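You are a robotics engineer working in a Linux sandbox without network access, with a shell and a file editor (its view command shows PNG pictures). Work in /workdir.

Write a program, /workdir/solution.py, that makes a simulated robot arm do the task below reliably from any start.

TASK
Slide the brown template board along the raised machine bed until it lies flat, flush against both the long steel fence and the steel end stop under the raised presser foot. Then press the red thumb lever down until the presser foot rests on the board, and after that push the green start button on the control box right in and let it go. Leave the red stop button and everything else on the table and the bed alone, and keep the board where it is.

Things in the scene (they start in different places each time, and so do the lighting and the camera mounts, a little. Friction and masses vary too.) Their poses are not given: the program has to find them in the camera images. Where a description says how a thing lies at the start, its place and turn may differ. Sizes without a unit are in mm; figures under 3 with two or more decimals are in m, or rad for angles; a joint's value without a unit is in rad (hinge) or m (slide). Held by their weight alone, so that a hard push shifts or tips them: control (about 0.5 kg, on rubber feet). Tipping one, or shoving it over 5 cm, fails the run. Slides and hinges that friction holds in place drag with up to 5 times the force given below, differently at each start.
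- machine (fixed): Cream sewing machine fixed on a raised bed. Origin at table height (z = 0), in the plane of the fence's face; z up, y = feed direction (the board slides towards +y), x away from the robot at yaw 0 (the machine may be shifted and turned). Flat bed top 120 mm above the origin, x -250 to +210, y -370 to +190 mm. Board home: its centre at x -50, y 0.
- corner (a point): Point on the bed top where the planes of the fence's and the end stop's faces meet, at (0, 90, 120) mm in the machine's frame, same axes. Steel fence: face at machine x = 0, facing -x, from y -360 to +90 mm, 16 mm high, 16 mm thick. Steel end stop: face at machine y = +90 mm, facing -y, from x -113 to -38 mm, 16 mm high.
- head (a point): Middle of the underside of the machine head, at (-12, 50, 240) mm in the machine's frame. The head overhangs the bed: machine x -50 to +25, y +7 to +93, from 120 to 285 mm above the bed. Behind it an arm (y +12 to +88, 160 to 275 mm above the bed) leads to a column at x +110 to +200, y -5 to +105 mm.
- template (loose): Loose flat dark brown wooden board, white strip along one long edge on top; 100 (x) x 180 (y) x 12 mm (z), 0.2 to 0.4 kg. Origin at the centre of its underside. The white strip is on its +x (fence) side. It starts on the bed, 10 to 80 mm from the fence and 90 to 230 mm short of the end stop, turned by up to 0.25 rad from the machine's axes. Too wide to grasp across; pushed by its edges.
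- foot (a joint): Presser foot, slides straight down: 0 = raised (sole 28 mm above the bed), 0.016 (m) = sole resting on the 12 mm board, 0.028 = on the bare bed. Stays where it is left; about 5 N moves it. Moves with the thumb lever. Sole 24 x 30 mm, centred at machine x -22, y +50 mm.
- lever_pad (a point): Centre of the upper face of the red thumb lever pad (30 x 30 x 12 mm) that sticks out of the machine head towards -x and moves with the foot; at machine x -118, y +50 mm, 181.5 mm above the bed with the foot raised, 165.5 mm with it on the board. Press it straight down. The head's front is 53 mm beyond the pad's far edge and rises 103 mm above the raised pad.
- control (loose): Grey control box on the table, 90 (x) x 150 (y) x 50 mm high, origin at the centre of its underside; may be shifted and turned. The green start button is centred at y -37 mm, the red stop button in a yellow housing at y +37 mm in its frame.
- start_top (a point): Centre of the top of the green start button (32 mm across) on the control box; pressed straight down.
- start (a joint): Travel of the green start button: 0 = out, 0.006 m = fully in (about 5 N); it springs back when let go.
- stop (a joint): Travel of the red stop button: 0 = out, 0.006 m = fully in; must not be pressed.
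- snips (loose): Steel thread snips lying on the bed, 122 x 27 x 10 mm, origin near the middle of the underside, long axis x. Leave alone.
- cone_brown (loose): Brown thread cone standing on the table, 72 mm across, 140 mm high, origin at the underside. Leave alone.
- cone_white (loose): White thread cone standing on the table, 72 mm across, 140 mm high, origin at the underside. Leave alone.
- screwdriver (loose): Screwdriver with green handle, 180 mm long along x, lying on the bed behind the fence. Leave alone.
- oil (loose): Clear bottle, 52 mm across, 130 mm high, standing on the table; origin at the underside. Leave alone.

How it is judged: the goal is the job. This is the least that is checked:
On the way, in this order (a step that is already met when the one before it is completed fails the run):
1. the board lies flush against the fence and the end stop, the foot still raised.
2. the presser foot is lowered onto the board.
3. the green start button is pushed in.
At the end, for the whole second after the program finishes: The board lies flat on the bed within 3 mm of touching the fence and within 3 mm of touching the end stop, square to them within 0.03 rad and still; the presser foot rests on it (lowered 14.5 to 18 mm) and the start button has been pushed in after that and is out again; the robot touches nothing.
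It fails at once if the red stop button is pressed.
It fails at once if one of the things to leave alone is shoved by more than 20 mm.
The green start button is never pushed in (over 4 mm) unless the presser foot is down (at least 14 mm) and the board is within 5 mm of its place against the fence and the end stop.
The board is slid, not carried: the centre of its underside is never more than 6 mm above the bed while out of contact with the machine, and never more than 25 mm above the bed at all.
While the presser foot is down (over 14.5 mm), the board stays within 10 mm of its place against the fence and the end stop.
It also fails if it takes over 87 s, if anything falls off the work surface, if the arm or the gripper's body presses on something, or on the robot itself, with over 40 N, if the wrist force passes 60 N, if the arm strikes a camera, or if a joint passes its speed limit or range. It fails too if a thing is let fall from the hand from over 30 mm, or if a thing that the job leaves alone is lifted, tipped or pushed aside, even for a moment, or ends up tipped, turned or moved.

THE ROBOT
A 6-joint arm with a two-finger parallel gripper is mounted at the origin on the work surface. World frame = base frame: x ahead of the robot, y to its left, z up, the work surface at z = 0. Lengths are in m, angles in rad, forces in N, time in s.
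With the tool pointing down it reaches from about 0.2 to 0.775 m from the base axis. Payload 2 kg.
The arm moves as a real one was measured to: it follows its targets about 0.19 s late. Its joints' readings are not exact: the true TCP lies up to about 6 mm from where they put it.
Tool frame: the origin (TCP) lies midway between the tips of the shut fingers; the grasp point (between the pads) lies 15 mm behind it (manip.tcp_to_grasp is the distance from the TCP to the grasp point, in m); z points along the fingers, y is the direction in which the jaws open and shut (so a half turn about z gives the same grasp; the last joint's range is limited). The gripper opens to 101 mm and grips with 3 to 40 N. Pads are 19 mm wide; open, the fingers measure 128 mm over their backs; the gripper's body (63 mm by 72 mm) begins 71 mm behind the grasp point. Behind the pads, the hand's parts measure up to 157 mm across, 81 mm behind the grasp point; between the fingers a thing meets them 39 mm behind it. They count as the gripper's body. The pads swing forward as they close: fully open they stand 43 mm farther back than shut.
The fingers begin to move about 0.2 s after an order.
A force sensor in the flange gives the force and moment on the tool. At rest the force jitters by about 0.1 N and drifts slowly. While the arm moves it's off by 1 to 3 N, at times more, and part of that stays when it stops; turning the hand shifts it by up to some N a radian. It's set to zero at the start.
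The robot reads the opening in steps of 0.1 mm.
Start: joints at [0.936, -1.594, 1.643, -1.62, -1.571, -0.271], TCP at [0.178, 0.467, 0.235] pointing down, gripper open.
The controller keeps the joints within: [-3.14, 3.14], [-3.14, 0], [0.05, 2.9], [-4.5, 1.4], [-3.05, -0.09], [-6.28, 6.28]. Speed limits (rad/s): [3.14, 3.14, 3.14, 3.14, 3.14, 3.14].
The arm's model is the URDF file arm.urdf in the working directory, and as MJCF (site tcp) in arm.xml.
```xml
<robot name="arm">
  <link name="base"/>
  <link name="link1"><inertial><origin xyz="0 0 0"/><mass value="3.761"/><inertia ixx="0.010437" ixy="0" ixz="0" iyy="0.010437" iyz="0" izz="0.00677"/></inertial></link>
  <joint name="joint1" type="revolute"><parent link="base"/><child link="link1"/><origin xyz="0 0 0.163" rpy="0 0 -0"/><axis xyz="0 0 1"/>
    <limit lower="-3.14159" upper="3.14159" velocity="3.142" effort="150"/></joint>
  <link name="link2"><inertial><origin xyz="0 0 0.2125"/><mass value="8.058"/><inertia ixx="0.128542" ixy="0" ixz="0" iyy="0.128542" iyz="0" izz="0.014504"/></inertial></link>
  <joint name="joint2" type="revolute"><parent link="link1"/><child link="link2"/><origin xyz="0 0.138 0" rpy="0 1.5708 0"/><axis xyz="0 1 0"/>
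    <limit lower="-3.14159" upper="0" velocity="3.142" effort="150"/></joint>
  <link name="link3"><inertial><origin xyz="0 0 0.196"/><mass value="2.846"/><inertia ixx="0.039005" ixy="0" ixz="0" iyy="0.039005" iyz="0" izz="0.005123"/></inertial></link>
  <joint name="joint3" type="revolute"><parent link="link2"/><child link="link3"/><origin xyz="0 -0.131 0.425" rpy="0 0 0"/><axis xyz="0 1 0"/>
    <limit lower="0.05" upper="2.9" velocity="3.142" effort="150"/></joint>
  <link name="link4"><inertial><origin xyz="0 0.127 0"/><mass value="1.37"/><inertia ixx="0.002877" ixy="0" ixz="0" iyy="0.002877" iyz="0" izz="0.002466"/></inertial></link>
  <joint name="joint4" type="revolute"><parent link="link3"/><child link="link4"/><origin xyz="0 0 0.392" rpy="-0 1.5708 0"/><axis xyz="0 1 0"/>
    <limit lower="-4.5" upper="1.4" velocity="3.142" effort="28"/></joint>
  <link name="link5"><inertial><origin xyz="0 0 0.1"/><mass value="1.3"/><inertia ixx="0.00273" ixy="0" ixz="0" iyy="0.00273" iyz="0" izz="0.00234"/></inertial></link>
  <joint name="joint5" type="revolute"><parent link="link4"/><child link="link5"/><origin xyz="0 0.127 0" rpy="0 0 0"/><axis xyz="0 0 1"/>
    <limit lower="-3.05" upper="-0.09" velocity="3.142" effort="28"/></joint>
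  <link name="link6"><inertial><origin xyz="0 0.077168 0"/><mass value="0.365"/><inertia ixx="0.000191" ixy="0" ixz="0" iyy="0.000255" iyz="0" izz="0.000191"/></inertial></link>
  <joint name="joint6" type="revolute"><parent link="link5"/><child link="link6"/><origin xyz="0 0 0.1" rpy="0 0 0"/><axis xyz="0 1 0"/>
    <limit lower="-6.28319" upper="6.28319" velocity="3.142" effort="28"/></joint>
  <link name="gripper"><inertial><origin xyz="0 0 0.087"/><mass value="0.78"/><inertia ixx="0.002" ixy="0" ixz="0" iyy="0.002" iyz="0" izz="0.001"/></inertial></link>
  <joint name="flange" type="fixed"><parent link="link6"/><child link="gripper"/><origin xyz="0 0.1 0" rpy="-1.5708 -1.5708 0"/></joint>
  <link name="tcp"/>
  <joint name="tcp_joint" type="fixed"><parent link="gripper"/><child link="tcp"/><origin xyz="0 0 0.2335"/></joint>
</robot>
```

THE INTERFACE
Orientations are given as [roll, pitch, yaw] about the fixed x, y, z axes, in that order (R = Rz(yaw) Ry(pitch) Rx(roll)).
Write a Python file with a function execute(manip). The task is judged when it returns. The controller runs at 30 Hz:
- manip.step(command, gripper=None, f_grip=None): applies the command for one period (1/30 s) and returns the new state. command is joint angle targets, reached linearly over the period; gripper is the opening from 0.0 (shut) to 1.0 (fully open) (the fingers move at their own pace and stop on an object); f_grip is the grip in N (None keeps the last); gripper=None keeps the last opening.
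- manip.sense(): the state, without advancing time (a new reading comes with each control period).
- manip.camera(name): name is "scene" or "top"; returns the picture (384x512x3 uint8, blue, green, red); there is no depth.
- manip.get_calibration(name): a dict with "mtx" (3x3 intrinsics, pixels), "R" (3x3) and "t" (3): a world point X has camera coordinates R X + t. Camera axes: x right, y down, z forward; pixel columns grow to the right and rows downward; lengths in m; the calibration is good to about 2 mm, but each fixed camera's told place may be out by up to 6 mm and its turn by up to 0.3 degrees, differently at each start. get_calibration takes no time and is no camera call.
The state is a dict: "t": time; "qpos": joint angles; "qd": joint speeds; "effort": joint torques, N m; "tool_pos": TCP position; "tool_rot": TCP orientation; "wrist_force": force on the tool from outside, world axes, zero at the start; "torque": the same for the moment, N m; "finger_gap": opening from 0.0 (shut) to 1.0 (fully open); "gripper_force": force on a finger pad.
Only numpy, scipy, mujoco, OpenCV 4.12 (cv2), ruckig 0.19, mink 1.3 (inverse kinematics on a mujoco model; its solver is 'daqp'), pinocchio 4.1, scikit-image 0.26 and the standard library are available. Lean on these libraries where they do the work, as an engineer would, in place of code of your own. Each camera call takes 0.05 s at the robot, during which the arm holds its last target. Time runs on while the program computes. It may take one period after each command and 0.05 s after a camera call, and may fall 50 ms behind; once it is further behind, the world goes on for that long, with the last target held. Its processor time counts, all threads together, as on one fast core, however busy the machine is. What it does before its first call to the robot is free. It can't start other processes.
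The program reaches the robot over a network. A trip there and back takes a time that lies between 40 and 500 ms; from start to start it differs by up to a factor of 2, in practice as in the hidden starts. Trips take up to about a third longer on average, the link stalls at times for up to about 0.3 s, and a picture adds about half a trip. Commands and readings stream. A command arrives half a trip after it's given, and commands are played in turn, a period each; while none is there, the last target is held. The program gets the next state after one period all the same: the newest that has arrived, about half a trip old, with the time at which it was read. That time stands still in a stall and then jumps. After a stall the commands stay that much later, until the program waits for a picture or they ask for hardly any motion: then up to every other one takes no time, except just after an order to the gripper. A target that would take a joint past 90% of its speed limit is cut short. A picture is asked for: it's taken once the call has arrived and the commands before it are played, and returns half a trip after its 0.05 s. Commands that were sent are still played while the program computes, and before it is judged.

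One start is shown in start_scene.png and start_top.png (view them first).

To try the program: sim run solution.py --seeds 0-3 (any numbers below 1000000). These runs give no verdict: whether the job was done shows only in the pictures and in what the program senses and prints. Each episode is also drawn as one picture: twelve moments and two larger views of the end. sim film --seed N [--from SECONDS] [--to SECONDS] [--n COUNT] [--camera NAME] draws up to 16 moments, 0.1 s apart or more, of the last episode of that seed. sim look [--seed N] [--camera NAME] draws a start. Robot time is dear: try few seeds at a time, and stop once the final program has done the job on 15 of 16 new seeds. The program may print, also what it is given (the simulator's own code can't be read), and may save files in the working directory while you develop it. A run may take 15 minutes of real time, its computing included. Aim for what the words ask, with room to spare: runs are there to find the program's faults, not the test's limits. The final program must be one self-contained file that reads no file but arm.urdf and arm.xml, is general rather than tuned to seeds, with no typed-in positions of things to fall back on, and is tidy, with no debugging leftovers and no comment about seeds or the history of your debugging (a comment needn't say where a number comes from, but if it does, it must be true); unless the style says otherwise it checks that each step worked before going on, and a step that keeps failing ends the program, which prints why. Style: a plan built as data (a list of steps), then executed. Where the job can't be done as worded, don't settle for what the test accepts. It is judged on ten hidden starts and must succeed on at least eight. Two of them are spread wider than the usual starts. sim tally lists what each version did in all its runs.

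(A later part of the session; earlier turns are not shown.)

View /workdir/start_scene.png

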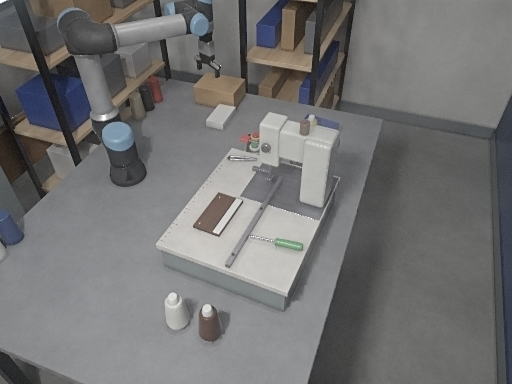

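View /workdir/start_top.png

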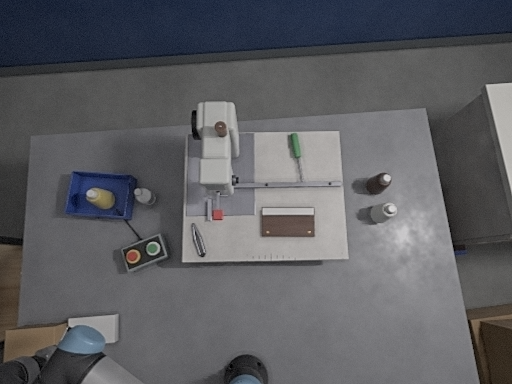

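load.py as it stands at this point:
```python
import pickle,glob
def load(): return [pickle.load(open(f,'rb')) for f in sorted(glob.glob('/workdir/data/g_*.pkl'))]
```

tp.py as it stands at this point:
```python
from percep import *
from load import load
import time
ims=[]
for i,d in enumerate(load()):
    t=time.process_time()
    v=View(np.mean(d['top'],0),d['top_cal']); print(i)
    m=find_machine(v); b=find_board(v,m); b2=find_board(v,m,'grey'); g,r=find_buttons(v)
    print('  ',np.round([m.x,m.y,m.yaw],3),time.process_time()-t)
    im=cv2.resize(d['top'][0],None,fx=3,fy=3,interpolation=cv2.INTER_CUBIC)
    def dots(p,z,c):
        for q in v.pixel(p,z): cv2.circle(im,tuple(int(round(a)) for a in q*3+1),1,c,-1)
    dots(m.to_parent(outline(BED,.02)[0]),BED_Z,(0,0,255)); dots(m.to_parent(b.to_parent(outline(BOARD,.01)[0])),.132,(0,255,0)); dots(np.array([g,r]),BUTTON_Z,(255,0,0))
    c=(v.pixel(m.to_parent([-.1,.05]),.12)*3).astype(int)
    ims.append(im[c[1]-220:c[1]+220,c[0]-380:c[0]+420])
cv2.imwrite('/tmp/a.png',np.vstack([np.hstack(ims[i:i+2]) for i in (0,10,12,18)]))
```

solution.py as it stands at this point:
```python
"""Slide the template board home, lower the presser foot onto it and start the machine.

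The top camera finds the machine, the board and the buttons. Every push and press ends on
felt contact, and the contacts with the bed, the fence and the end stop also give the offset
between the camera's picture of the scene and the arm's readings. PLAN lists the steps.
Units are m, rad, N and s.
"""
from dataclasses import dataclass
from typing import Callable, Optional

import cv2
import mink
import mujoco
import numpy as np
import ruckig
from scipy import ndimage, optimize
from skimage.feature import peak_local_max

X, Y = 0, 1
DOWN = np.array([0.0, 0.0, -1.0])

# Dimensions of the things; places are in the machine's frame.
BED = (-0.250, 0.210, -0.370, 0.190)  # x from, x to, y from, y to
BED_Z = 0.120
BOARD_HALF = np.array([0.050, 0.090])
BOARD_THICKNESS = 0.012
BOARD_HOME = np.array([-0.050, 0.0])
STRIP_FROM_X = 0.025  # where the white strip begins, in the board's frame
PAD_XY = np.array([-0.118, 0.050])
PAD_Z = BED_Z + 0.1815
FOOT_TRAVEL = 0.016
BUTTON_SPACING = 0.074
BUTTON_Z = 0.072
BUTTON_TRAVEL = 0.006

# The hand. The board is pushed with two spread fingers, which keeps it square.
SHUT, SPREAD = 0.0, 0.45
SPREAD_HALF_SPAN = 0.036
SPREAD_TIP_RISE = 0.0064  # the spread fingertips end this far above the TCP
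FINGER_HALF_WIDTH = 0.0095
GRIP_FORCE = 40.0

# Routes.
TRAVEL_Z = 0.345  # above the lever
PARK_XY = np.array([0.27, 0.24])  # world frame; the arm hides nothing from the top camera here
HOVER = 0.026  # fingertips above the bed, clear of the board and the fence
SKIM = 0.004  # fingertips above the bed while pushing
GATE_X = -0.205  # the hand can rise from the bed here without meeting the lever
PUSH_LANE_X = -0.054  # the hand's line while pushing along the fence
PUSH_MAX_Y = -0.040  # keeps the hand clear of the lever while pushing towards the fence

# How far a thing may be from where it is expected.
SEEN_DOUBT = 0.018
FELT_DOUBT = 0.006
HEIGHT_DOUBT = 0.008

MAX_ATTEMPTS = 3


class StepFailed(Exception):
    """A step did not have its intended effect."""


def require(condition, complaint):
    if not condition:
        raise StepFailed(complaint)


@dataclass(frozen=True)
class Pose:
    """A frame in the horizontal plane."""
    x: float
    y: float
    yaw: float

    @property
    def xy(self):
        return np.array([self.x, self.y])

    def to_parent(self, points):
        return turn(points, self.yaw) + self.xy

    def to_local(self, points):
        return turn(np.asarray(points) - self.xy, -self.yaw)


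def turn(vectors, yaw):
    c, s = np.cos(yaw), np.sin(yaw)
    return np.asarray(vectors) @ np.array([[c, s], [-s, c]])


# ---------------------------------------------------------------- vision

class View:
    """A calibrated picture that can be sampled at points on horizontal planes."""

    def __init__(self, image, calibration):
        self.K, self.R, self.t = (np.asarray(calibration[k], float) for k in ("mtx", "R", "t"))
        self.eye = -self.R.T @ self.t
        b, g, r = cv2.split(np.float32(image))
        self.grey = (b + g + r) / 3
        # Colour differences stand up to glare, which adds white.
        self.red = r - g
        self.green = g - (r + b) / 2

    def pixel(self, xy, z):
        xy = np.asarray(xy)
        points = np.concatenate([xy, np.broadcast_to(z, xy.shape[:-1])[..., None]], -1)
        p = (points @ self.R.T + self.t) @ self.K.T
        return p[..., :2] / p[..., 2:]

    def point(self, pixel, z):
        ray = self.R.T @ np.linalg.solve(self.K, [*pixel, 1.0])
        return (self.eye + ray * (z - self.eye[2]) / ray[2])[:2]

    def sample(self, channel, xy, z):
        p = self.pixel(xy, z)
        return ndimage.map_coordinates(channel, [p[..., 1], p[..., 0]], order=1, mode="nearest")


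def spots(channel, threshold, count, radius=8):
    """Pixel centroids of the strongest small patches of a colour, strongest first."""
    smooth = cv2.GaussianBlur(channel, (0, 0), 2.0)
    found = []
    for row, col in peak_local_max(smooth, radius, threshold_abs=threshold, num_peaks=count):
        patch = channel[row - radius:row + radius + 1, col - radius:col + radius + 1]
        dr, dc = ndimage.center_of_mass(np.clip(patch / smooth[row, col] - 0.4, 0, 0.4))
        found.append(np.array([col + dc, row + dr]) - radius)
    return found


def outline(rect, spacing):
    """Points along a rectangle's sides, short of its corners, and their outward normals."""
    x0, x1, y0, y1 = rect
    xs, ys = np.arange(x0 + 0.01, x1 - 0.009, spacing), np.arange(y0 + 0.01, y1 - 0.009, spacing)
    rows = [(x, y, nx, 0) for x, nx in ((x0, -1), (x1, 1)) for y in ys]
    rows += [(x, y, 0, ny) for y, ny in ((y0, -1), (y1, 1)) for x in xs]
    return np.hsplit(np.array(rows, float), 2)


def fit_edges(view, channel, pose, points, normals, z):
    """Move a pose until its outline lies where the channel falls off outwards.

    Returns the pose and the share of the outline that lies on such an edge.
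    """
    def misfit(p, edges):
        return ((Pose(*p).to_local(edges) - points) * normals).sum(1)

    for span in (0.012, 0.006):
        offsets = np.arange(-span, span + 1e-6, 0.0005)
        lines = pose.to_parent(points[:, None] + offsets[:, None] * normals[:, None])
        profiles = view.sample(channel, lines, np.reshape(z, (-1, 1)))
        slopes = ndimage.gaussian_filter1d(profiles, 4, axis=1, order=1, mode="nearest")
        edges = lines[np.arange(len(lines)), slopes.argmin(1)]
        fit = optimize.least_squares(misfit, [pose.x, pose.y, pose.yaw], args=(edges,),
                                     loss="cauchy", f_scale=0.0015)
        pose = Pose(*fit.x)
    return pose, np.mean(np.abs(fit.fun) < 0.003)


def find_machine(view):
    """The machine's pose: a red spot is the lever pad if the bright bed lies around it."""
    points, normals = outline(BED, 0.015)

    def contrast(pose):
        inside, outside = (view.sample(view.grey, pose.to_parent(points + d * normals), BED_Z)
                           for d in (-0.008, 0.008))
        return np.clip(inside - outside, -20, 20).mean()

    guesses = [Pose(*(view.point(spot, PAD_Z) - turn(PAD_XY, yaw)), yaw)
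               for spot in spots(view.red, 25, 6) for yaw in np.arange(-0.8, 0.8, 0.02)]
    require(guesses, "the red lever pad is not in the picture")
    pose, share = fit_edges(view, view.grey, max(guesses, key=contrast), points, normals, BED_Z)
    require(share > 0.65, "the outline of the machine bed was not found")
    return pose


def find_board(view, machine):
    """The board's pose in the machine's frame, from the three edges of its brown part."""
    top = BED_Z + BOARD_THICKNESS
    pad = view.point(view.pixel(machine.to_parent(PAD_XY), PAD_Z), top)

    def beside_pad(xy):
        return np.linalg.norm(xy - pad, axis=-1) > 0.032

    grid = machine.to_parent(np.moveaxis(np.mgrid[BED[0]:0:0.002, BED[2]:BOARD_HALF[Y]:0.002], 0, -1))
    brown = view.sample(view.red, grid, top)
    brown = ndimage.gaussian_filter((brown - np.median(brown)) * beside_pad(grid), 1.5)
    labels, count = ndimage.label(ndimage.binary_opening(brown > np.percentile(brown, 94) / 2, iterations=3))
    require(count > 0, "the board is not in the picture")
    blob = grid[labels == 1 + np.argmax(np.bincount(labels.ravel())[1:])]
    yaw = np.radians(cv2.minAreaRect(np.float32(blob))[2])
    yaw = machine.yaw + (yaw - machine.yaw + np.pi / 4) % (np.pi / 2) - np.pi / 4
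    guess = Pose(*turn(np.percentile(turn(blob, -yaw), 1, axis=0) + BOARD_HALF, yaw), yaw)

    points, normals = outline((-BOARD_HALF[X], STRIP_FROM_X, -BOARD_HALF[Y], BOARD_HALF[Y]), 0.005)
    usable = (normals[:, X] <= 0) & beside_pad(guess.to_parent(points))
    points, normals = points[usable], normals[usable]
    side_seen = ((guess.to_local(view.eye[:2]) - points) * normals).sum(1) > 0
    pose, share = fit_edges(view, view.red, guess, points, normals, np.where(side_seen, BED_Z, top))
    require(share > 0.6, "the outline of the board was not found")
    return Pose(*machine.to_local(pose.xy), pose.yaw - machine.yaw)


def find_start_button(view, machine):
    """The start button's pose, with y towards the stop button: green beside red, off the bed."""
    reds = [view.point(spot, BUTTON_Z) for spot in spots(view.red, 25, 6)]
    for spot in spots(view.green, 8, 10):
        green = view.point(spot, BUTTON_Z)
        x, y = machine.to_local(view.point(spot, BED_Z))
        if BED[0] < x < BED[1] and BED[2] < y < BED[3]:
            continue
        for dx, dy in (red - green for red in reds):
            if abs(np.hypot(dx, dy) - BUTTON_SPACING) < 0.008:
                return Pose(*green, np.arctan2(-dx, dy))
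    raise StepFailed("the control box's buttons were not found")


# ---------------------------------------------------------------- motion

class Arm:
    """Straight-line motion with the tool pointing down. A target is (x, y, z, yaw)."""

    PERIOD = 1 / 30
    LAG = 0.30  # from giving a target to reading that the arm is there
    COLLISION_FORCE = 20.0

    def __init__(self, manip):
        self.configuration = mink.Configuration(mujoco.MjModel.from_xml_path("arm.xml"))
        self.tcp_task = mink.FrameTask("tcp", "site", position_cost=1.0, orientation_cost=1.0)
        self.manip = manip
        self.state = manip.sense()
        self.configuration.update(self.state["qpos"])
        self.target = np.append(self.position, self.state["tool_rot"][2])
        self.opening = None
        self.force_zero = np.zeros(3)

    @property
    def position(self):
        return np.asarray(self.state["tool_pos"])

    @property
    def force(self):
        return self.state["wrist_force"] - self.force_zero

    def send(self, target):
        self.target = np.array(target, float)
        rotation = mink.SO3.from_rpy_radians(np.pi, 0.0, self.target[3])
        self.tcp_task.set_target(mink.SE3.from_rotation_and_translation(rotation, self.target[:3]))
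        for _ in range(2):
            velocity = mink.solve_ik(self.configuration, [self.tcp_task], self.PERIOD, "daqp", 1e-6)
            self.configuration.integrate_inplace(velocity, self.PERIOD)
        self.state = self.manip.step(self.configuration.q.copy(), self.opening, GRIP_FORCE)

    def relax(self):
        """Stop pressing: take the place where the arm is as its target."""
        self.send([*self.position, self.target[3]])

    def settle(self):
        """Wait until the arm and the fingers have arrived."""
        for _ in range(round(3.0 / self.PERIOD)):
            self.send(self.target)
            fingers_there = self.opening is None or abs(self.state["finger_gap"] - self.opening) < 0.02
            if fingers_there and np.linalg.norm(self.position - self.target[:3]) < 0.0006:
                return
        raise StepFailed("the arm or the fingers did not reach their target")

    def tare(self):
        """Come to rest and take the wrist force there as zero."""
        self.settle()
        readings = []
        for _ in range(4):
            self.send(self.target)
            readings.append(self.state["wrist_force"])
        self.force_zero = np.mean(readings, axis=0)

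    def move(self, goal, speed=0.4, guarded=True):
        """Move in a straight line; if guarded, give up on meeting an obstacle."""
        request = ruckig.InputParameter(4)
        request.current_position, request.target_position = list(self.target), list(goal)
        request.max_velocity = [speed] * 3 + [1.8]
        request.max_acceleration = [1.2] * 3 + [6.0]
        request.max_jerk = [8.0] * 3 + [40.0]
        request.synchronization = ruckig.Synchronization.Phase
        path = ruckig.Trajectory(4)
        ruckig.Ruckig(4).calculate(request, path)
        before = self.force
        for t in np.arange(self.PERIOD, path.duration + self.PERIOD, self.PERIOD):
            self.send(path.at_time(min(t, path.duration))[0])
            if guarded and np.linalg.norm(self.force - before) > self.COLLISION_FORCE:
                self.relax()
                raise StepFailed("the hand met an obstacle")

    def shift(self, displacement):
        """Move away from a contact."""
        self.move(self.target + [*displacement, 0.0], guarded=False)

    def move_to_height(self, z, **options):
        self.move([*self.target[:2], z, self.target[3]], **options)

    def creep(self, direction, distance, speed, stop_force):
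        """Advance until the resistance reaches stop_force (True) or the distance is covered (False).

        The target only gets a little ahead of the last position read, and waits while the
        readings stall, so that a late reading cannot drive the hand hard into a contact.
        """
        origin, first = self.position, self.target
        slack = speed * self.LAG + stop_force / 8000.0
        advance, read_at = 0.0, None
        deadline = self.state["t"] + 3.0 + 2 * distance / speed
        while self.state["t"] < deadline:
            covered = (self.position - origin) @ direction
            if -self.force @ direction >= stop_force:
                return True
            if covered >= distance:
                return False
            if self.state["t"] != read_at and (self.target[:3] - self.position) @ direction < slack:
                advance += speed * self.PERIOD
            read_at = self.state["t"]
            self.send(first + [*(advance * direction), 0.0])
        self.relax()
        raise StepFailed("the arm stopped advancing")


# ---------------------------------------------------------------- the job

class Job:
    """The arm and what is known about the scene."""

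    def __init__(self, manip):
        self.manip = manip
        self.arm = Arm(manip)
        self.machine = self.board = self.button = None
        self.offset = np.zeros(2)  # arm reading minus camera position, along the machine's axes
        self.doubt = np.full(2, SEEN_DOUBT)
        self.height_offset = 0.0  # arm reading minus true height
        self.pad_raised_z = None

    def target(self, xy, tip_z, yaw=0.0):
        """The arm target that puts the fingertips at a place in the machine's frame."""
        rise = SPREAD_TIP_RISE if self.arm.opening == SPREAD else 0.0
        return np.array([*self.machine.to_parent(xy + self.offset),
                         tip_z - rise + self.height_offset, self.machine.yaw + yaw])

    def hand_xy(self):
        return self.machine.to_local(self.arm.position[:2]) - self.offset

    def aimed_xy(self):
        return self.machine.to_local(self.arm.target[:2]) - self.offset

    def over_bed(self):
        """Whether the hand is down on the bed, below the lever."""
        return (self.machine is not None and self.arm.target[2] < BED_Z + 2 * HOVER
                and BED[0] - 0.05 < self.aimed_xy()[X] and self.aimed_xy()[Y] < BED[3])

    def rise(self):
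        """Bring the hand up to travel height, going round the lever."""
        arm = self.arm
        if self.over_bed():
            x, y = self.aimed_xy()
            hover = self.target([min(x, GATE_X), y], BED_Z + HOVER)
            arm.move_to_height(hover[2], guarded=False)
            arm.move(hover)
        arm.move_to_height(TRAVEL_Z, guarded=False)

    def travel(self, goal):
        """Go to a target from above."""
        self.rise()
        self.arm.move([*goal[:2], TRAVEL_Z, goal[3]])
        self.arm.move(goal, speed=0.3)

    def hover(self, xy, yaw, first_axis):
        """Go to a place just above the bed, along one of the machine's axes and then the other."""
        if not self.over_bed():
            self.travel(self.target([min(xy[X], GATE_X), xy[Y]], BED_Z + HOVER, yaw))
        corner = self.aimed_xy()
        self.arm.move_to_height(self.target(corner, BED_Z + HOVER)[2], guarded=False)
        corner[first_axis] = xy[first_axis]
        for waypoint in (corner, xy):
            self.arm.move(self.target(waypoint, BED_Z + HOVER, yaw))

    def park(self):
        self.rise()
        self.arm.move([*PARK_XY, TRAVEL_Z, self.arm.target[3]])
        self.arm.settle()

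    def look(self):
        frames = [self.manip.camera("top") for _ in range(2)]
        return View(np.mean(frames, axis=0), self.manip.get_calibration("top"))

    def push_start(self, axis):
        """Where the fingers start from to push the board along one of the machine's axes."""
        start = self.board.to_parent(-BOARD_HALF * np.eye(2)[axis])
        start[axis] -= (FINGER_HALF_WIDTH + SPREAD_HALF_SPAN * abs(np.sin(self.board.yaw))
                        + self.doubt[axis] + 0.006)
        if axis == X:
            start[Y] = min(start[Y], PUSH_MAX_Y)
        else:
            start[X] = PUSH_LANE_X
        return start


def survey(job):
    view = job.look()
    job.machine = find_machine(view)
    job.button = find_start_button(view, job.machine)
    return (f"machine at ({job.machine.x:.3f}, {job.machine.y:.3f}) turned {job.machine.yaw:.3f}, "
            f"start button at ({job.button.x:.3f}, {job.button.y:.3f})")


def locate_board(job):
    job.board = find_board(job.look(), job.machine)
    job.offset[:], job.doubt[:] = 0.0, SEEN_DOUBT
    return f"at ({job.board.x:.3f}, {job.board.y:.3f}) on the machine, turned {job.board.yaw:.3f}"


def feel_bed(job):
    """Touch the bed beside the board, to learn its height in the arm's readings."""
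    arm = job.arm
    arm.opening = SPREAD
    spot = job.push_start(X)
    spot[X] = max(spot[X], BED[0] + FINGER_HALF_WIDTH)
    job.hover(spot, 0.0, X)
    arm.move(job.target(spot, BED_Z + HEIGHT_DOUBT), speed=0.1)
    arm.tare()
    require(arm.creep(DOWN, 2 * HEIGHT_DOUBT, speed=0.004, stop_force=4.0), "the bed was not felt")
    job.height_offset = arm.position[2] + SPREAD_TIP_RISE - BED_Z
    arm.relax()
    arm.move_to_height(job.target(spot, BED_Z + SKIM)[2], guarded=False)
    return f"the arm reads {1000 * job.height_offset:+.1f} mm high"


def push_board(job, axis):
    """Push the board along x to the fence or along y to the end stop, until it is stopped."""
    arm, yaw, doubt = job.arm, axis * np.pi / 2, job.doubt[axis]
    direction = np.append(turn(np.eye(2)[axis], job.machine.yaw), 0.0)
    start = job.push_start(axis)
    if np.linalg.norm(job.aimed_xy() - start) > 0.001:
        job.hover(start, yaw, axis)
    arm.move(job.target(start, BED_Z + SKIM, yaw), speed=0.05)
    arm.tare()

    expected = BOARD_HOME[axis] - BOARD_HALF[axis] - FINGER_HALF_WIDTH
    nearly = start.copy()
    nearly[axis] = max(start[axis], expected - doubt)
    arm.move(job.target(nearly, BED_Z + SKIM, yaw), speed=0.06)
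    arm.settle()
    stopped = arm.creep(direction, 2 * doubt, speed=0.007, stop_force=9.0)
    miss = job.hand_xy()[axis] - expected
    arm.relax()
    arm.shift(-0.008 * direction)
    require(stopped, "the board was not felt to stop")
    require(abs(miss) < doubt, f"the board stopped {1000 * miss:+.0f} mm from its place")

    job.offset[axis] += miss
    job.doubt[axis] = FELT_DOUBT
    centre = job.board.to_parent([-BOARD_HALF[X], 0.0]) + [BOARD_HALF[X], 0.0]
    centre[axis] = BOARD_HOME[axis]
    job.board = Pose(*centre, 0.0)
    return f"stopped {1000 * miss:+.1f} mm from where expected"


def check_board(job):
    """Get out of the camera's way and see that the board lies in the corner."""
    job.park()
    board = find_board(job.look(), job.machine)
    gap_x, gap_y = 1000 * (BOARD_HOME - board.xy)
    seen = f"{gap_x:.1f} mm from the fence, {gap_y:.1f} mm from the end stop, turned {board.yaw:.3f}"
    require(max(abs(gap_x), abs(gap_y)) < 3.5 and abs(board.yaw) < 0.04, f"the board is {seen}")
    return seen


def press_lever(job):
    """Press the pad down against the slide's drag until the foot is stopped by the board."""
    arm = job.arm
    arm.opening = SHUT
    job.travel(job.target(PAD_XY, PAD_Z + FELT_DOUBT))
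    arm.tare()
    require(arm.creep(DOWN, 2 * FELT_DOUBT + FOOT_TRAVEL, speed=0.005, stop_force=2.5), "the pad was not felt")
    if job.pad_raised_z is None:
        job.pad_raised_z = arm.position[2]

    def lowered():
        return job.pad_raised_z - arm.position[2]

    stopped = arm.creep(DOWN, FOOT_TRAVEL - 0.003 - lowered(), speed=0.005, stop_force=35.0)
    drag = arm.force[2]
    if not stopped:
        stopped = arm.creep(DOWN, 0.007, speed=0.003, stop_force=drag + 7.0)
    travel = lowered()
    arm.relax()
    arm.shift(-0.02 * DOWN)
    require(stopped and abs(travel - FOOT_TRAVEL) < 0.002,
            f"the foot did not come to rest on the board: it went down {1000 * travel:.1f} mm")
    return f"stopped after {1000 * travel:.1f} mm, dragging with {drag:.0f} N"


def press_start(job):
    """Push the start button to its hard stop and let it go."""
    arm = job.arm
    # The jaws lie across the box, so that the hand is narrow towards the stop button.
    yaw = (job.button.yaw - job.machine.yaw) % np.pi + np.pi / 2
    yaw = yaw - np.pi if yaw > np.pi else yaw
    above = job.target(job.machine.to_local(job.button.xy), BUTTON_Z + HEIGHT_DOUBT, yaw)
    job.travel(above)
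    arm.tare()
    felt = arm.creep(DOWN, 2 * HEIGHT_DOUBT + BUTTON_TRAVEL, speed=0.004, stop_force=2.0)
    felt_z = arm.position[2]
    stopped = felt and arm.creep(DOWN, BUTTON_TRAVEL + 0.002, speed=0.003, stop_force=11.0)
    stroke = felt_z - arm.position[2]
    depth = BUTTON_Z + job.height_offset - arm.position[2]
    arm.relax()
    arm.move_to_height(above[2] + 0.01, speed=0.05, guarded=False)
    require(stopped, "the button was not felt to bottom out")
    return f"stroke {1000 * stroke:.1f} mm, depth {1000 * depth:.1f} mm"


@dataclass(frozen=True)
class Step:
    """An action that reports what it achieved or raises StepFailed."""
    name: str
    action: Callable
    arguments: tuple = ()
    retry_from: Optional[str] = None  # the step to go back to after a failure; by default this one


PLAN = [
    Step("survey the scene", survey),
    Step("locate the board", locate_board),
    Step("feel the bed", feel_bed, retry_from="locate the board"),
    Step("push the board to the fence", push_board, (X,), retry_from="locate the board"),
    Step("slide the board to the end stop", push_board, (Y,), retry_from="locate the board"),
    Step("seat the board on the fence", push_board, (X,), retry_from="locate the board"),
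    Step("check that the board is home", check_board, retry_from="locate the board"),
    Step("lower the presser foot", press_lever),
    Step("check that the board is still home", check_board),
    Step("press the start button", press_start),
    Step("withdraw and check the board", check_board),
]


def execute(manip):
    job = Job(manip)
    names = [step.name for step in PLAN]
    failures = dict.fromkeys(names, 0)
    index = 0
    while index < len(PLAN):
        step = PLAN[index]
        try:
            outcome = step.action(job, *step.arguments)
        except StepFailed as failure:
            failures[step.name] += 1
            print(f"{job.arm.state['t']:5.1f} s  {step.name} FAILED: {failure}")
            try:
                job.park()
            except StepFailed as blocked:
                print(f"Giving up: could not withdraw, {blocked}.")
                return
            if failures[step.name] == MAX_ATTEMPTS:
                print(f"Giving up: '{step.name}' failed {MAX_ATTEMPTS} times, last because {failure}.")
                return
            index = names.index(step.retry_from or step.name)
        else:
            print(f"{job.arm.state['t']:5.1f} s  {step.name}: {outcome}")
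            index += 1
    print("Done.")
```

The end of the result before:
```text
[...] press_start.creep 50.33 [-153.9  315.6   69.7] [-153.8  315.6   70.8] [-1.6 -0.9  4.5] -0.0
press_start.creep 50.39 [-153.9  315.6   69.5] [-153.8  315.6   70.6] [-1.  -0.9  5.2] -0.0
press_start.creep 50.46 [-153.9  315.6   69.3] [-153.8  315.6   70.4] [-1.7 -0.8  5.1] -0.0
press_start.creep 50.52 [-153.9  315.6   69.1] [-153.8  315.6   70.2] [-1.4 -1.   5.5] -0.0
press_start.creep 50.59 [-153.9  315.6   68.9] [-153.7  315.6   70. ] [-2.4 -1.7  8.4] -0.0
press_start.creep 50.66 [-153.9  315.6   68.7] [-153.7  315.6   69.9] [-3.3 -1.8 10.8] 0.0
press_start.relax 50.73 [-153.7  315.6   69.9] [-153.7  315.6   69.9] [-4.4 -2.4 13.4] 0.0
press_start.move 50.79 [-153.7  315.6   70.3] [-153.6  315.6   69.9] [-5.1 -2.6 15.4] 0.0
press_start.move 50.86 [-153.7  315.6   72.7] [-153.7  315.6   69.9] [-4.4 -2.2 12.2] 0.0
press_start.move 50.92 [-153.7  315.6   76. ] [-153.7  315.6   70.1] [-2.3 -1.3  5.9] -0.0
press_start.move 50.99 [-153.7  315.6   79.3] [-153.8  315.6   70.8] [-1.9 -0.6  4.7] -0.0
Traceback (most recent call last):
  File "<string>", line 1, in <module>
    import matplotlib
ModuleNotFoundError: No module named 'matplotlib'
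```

```bash
cd /workdir; cat > mc.py <<'E'
import numpy as np
r=np.random.default_rng(0);n=200000
for k in (1,1.25,1.5):
    x=.62+k*.09*r.uniform(-1,1,n);y=k*.125*r.uniform(-1,1,n);a=k*.085*r.uniform(-1,1,n);by=-.165+k*.06*r.uniform(-1,1,n)
    px,py=-.054,by-.09-.034
    R=np.hypot(x+px*np.cos(a)-py*np.sin(a),y+px*np.sin(a)+py*np.cos(a))
    print(k,[(t,round((R>t).mean(),4)) for t in (.8,.83,.85,.86)],R.max())
E
python mc.py
cat > tb.py <<'E'
import pickle,glob,sys,numpy as np,cv2
import solution as S
ims=[]
for f in sorted(glob.glob('data/run_*.img')):
    imgs,top,scene,cal=pickle.load(open(f,'rb'))
    V=[]
    for d in imgs:
        v=S.View.__new__(S.View); v.__dict__.update(d); V.append(v)
    m=S.find_machine(V[0]); out=[]
    for v in V[2:]:
        b=S.find_board(v,m); out.append((*np.round(1000*(S.BOARD_HOME-b.xy),1),round(b.yaw,3)))
    print(f,np.array(out).tolist())
    g=np.moveaxis(np.mgrid[.04:-.16:-.0005,.14:-.14:-.0005],0,-1)
    p=V[0].pixel(m.to_parent(g),.132).astype('f')
    im=cv2.remap(top,p[...,0],p[...,1],cv2.INTER_CUBIC)
    for x,y in S.outline((-.1,0,-.09,.09),.01)[0]: cv2.circle(im,(int((.14-y)/.0005),int((.04-x)/.0005)),1,(0,255,0),-1)
    ims.append(im)
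while len(ims)%3: ims.append(0*ims[0])
cv2.imwrite('/tmp/a.png',np.vstack([np.hstack(ims[i:i+3]) for i in range(0,len(ims),3)]))
E
python tb.py
```

View /tmp/a.png

```text
1 [(0.8, np.float64(0.0008)), (0.83, np.float64(0.0)), (0.85, np.float64(0.0)), (0.86, np.float64(0.0))] 0.8276347855973841
1.25 [(0.8, np.float64(0.0127)), (0.83, np.float64(0.0023)), (0.85, np.float64(0.0005)), (0.86, np.float64(0.0002))] 0.8821945945166241
1.5 [(0.8, np.float64(0.0392)), (0.83, np.float64(0.0149)), (0.85, np.float64(0.0067)), (0.86, np.float64(0.0041))] 0.9249877947830552
data/run_574_51.pk.img [[-1.3, -2.9, -0.0], [-1.0, -1.7, -0.003], [-1.0, -1.9, -0.002]]
data/run_652_-19.pk.img [[-2.6, -0.2, 0.002], [-2.8, -1.1, -0.008], [-2.7, -1.2, -0.006]]
```

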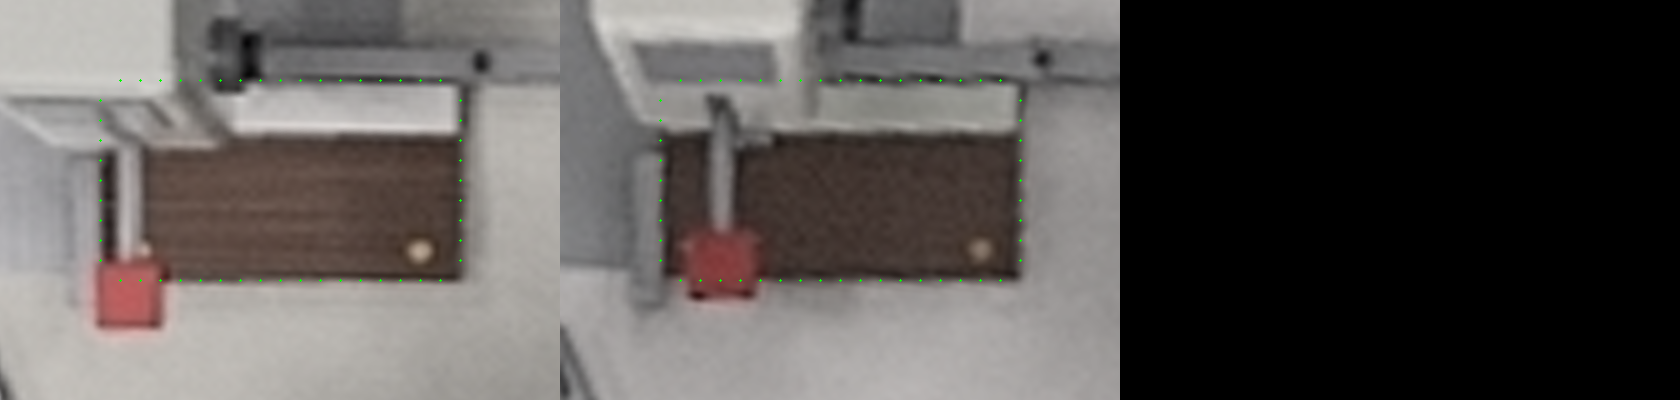

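```bash
cd /workdir; python - <<'E'
s=open('solution.py').read()
def rep(a,b):
    global s
    assert s.count(a)==1,(s.count(a),a)
    s=s.replace(a,b)
def between(a,b,new):
    global s
    i=s.index(a); j=s.index(b,i); s=s[:i]+new+s[j:]

between('def find_board(','def find_start_button','''def beside_pad(view, machine, xy):
    """Which points at the height of the board's top are not hidden by the lever pad."""
    pad = view.point(view.pixel(machine.to_parent(PAD_XY), PAD_Z), BOARD_TOP_Z)
    return np.linalg.norm(xy - pad, axis=-1) > 0.032


def guess_board(view, machine):
    """The board's rough pose in the machine's frame: the largest brown patch before the fence."""
    grid = np.moveaxis(np.mgrid[BED[0]:0:0.002, BED[2]:BOARD_HALF[Y]:0.002], 0, -1)
    world = machine.to_parent(grid)
    brown = view.sample(view.red, world, BOARD_TOP_Z)
    brown = ndimage.gaussian_filter((brown - np.median(brown)) * beside_pad(view, machine, world), 1.5)
    labels, count = ndimage.label(ndimage.binary_opening(brown > np.percentile(brown, 94) / 2, iterations=3))
    require(count > 0, "the board is not in the picture")
    patch = grid[labels == 1 + np.argmax(np.bincount(labels.ravel())[1:])]
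    yaw = (np.radians(cv2.minAreaRect(np.float32(patch))[2]) + np.pi / 4) % (np.pi / 2) - np.pi / 4
    near_corner = np.percentile(turn(patch, -yaw), 1, axis=0)
    return Pose(*turn(near_corner + BOARD_HALF, yaw), yaw)


def fit_board(view, machine, guess):
    """The board's pose in the machine's frame, from the three outer edges of its brown part."""
    pose = Pose(*machine.to_parent(guess.xy), machine.yaw + guess.yaw)
    points, normals = outline((-BOARD_HALF[X], STRIP_FROM_X, -BOARD_HALF[Y], BOARD_HALF[Y]), 0.005)
    usable = (normals[:, X] <= 0) & beside_pad(view, machine, pose.to_parent(points))
    points, normals = points[usable], normals[usable]
    side_seen = ((pose.to_local(view.eye[:2]) - points) * normals).sum(1) > 0
    dark_brown = view.red - view.grey / 4
    pose, share = fit_edges(view, dark_brown, pose, points, normals, np.where(side_seen, BED_Z, BOARD_TOP_Z))
    require(share > 0.6, "the board's outline is not where it was looked for")
    return Pose(*machine.to_local(pose.xy), pose.yaw - machine.yaw)


''')
rep('BOARD_THICKNESS = 0.012\n','BOARD_TOP_Z = BED_Z + 0.012\n')
rep('BUTTON_Z = 0.072\n','BUTTON_Z = 0.072  # top of the start button, as found by touch\n')
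rep('SPREAD_TIP_RISE = 0.0064  # the spread fingertips end this far above the TCP','SPREAD_TIP_RISE = 0.0064  # the spread fingertips end this far above the TCP, as found by touch')
rep('''TRAVEL_Z = 0.345  # above the lever
''','''TRAVEL_Z = 0.345  # above the lever
TABLE_TRAVEL_Z = 0.250  # above the things on the table
''')
rep('SKIM = 0.004 ','SKIM = 0.0045 ')
rep('''MAX_ATTEMPTS = 3
''','''MAX_ATTEMPTS = 3
LAST_RETRY_TIME = 72.0
''')

# arm
rep('''    COLLISION_FORCE = 20.0
''','''    SOFTEST = 8000.0  # N/m: the arm gives way no more than this under a load
    COLLISION_FORCE = 20.0
''')
rep('''            self.configuration.integrate_inplace(velocity, self.PERIOD)
        self.state =''','''            self.configuration.integrate_inplace(velocity, self.PERIOD)
        if np.linalg.norm(self.tcp_task.compute_error(self.configuration)) > 0.002:
            self.configuration.update(joints)
            raise StepFailed("the target is out of the arm's reach")
        self.target = np.array(target, float)
        self.state =''')
rep('''        self.target = np.array(target, float)
        rotation = mink.SO3.from_rpy_radians(np.pi, 0.0, self.target[3])
        self.tcp_task.set_target(mink.SE3.from_rotation_and_translation(rotation, self.target[:3]))
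''','''        joints = self.configuration.q.copy()
        rotation = mink.SO3.from_rpy_radians(np.pi, 0.0, target[3])
        self.tcp_task.set_target(mink.SE3.from_rotation_and_translation(rotation, np.array(target[:3])))
''')
rep('def move(self, goal, speed=0.4,','def move(self, goal, speed=0.5,')
rep('''[1.8]''','''[2.0]''')
rep('''[1.2] * 3 + [6.0]''','''[1.5] * 3 + [7.0]''')
rep('''[8.0] * 3 + [40.0]''','''[10.0] * 3 + [50.0]''')
rep('''        slack = speed * self.LAG + stop_force / 8000.0
''','')
rep('''            covered = (self.position - origin) @ direction
            if -self.force @ direction >= stop_force:
                return True
            if covered >= distance:
                return False
            if self.state["t"] != read_at and (self.target[:3] - self.position) @ direction < slack:
''','''            resistance = -self.force @ direction
            if resistance >= stop_force:
                return True
            if (self.position - origin) @ direction >= distance:
                return False
            lead = (self.target[:3] - self.position) @ direction
            if self.state["t"] != read_at and lead < speed * self.LAG + max(resistance, 1.0) / self.SOFTEST:
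''')

# job
rep('''        self.pad_raised_z = None
''','''        self.lever_drag = 0.0
        self.clear_z = TRAVEL_Z  # the height at which the hand came to where it is
        self.on_bed = False  # whether the hand is down on the bed, below the lever
''')
between('    def hand_xy(self):','    def park(self):','''    def hand_xy(self):
        return self.machine.to_local(self.arm.position[:2]) - self.offset

    def aimed_xy(self):
        return self.machine.to_local(self.arm.target[:2]) - self.offset

    def hand_z(self):
        return self.arm.position[2] - self.height_offset

    def rise(self):
        """Bring the hand up into the clear, going round the lever."""
        if self.on_bed:
            x, y = self.aimed_xy()
            gate = self.target([min(x, GATE_X), y], BED_Z + HOVER)
            self.arm.move_to_height(gate[2], guarded=False)
            self.arm.move(gate)
            self.on_bed = False
        self.arm.move_to_height(self.clear_z, guarded=False)

    def travel(self, goal, clear_z=TRAVEL_Z):
        """Go to a target, coming straight down from the height clear_z."""
        self.rise()
        self.clear_z = clear_z
        self.arm.move([*goal[:2], clear_z, goal[3]])
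        self.arm.move(goal, speed=0.3)

    def hover(self, xy, yaw, first_axis):
        """Go to a place just above the bed, along one of the machine's axes and then the other."""
        if not self.on_bed:
            self.travel(self.target([min(xy[X], GATE_X), xy[Y]], BED_Z + HOVER, yaw))
            self.on_bed = True
        corner = self.aimed_xy()
        self.arm.move_to_height(self.target(corner, BED_Z + HOVER)[2], guarded=False)
        corner[first_axis] = xy[first_axis]
        for waypoint in (corner, xy):
            self.arm.move(self.target(waypoint, BED_Z + HOVER, yaw), speed=0.3)

''')
rep('''        self.arm.move([*PARK_XY, TRAVEL_Z, self.arm.target[3]])
''','''        self.clear_z = TRAVEL_Z
        self.arm.move([*PARK_XY, TRAVEL_Z, self.arm.target[3]])
''')
rep('''    job.board = find_board(job.look(), job.machine)
''','''    view = job.look()
    job.board = fit_board(view, job.machine, guess_board(view, job.machine))
''')
rep('speed=0.004, stop_force=4.0)','speed=0.004, stop_force=6.0)')
rep('speed=0.06)','speed=0.07)')
rep('''    board = find_board(job.look(), job.machine)
''','''    board = fit_board(job.look(), job.machine, Pose(*BOARD_HOME, 0.0))
''')
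rep('''    require(max(abs(gap_x), abs(gap_y)) < 3.5 and abs(board.yaw) < 0.04, f"the board is {seen}")
''','''    require(max(gap_x, gap_y) < 3.0 and abs(board.yaw) < 0.03, f"the board is {seen}")
''')
between('def press_lever(','@dataclass(frozen=True)\nclass Step:','''def press_lever(job):
    """Press the pad down against the slide's drag until the foot is stopped by the board."""
    arm = job.arm
    arm.opening = SHUT
    job.travel(job.target(PAD_XY, PAD_Z + FELT_DOUBT))
    arm.tare()
    stopped = arm.creep(DOWN, FELT_DOUBT + FOOT_TRAVEL - 0.005, speed=0.006, stop_force=33.0)
    if not stopped:
        job.lever_drag = max(job.lever_drag, arm.force[2])
        stopped = arm.creep(DOWN, 0.009, speed=0.0025, stop_force=job.lever_drag + 7.0)
    depth = PAD_Z - job.hand_z()
    arm.relax()
    arm.shift(-0.02 * DOWN)
    require(stopped and abs(depth - FOOT_TRAVEL) < 0.003,
            f"the foot did not come to rest on the board: the pad went down {1000 * depth:.1f} mm")
    return f"stopped {1000 * depth:.1f} mm down, after dragging with {job.lever_drag:.0f} N"


def press_start(job):
    """Push the start button through its spring to the hard stop and let it go."""
    arm = job.arm
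    # The jaws lie across the box, so that the hand is narrow towards the stop button.
    yaw = (job.button.yaw - job.machine.yaw + np.pi / 2) % np.pi
    above = job.target(job.machine.to_local(job.button.xy), BUTTON_Z + FELT_DOUBT, yaw)
    job.travel(above, TABLE_TRAVEL_Z)
    arm.tare()
    bottom_z = BUTTON_Z - BUTTON_TRAVEL - FELT_DOUBT
    arm.creep(DOWN, job.hand_z() - bottom_z, speed=0.005, stop_force=2.0)
    spring_z = job.hand_z()
    stopped = arm.creep(DOWN, spring_z - bottom_z, speed=0.003, stop_force=11.0)
    stroke, depth = spring_z - job.hand_z(), BUTTON_Z - job.hand_z()
    arm.relax()
    arm.move_to_height(above[2], speed=0.05, guarded=False)
    felt = f"{1000 * depth:.1f} mm down, the last {1000 * stroke:.1f} mm against the spring"
    require(stopped and stroke > 0.002 and abs(depth - BUTTON_TRAVEL) < 0.003,
            f"the button was not felt to go right in: {felt}")
    return f"stopped {felt}"


''')
rep('''            if failures[step.name] == MAX_ATTEMPTS:
                print(f"Giving up: '{step.name}' failed {MAX_ATTEMPTS} times, last because {failure}.")
                return
''','''            if failures[step.name] == MAX_ATTEMPTS or job.arm.state["t"] > LAST_RETRY_TIME:
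                print(f"Giving up: no attempts or no time left to {step.name}; {failure}.")
                return
''')
open('solution.py','w').write(s)
E
sed -i 's/b=S.find_board(v,m)/b=S.fit_board(v,m,S.Pose(*S.BOARD_HOME,0))/' tb.py; python tb.py
cat > tp.py <<'E'
from solution import *
from load import load
import solution as S
fe=S.fit_edges; sh=[]
def f(*a):
    r=fe(*a); sh.append(round(r[1],2)); return r
S.fit_edges=f
for i,d in enumerate(load()):
  o=[]
  for gain,add in ((1,0),(.55,0),(.6,90),(1.35,0)):
    v=View(np.clip(np.mean(d['top'],0)*gain+add+np.random.randn(384,512,3)*1.5,0,255),d['top_cal']); sh.clear()
    try:
        m=find_machine(v); g=guess_board(v,m); b=fit_board(v,m,g); k=find_start_button(v,m)
        o.append(np.array([m.x,m.y,m.yaw/10,b.x,b.y,b.yaw/10,k.x,k.y]))
        if gain==1: print(i,sh,np.round(1000*(g.xy-b.xy),1),round(g.yaw-b.yaw,3),np.round(m.to_local(k.xy),3),round(k.yaw-m.yaw,2),end=' ')
    except StepFailed as e: print(gain,e)
  print(np.round(1000*np.abs(np.array(o)-o[0]).max(1),1))
E
python tp.py
```

```text
data/run_574_51.pk.img [[-0.1, -0.0, 0.008], [-0.2, 0.6, 0.007], [-0.2, 0.6, 0.007]]
data/run_652_-19.pk.img [[-1.5, 0.5, 0.002], [-1.6, 0.5, 0.001], [-1.5, 0.5, 0.0]]
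0 [np.float64(0.93), np.float64(1.0)] [-0.6  4.1] -0.003 [-0.162  0.323] -0.12 [0.  0.4 0.6 0.4]
1 [np.float64(0.92), np.float64(1.0)] [-0.6  2.9] 0.019 [-0.184  0.336] 0.16 0.55 the control box's buttons were not found
[0.  0.4 0.4]
2 [np.float64(0.94), np.float64(0.95)] [0.6 2.2] 0.034 [-0.196  0.316] -0.13 [0.  0.8 0.5 1.1]
3 [np.float64(0.93), np.float64(1.0)] [0.9 3.5] 0.004 [-0.162  0.328] 0.15 [0.  0.5 0.4 0.4]
4 [np.float64(0.88), np.float64(1.0)] [0.3 4.8] 0.02 [-0.17   0.305] -0.27 [0.  0.6 1.2 0.9]
5 [np.float64(0.95), np.float64(1.0)] [0.  4.4] 0.01 [-0.196  0.361] 0.21 [0.  0.8 0.3 0.4]
6 [np.float64(0.94), np.float64(1.0)] [1.  2.8] -0.003 [-0.198  0.312] 0.28 [0.  0.2 0.3 0.4]
7 [np.float64(0.93), np.float64(0.96)] [1.1 2.3] 0.034 [-0.183  0.362] 0.12 [0.  0.5 0.7 0.3]
8 [np.float64(0.92), np.float64(0.98)] [0.8 1.6] 0.011 [-0.182  0.336] -0.11 [0.  0.3 0.3 0.3]
9 [np.float64(0.96), np.float64(1.0)] [-0.7  4.2] 0.007 [-0.193  0.346] 0.36 0.55 the control box's buttons were not found
0.6 the control box's buttons were not found
[0.  0.3]
10 [np.float64(0.95), np.float64(1.0)] [0.9 2. ] -0.001 [-0.167  0.327] 0.1 [0.  0.6 0.5 0.5]
11 [np.float64(0.93), np.float64(1.0)] [-0.2  4.3] 0.007 [-0.196  0.362] 0.16 [0.  0.4 0.7 0.3]
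12 [np.float64(0.91), np.float64(1.0)] [2.5 0.1] 0.0 [-0.204  0.28 ] 0.02 [0.  1.  1.2 1.2]
13 [np.float64(0.93), np.float64(1.0)] [0.1 3.8] 0.004 [-0.153  0.34 ] 0.05 0.55 the control box's buttons were not found
0.6 the control box's buttons were not found
[0.  0.8]
14 [np.float64(0.95), np.float64(0.96)] [4.1 3.6] -0.003 [-0.155  0.373] -0.08 [0.  1.  0.7 0.2]
15 [np.float64(0.92), np.float64(1.0)] [2.7 3. ] 0.006 [-0.188  0.315] 0.35 [0.  0.9 0.6 0.5]
16 [np.float64(0.91), np.float64(1.0)] [0.8 2.6] -0.011 [-0.178  0.342] -0.07 [0.  0.2 0.6 0.3]
17 [np.float64(0.93), np.float64(0.98)] [-0.2  3.6] -0.002 [-0.222  0.286] -0.22 [0.  1.  0.4 0.5]
18 [np.float64(0.84), np.float64(0.98)] [-0.4  3.6] 0.003 [-0.196  0.336] 0.15 [0.  1.7 0.5 0.7]
19 [np.float64(0.95), np.float64(1.0)] [0.3 2.8] 0.005 [-0.106  0.342] -0.41 [0.  0.3 0.8 0.4]
```

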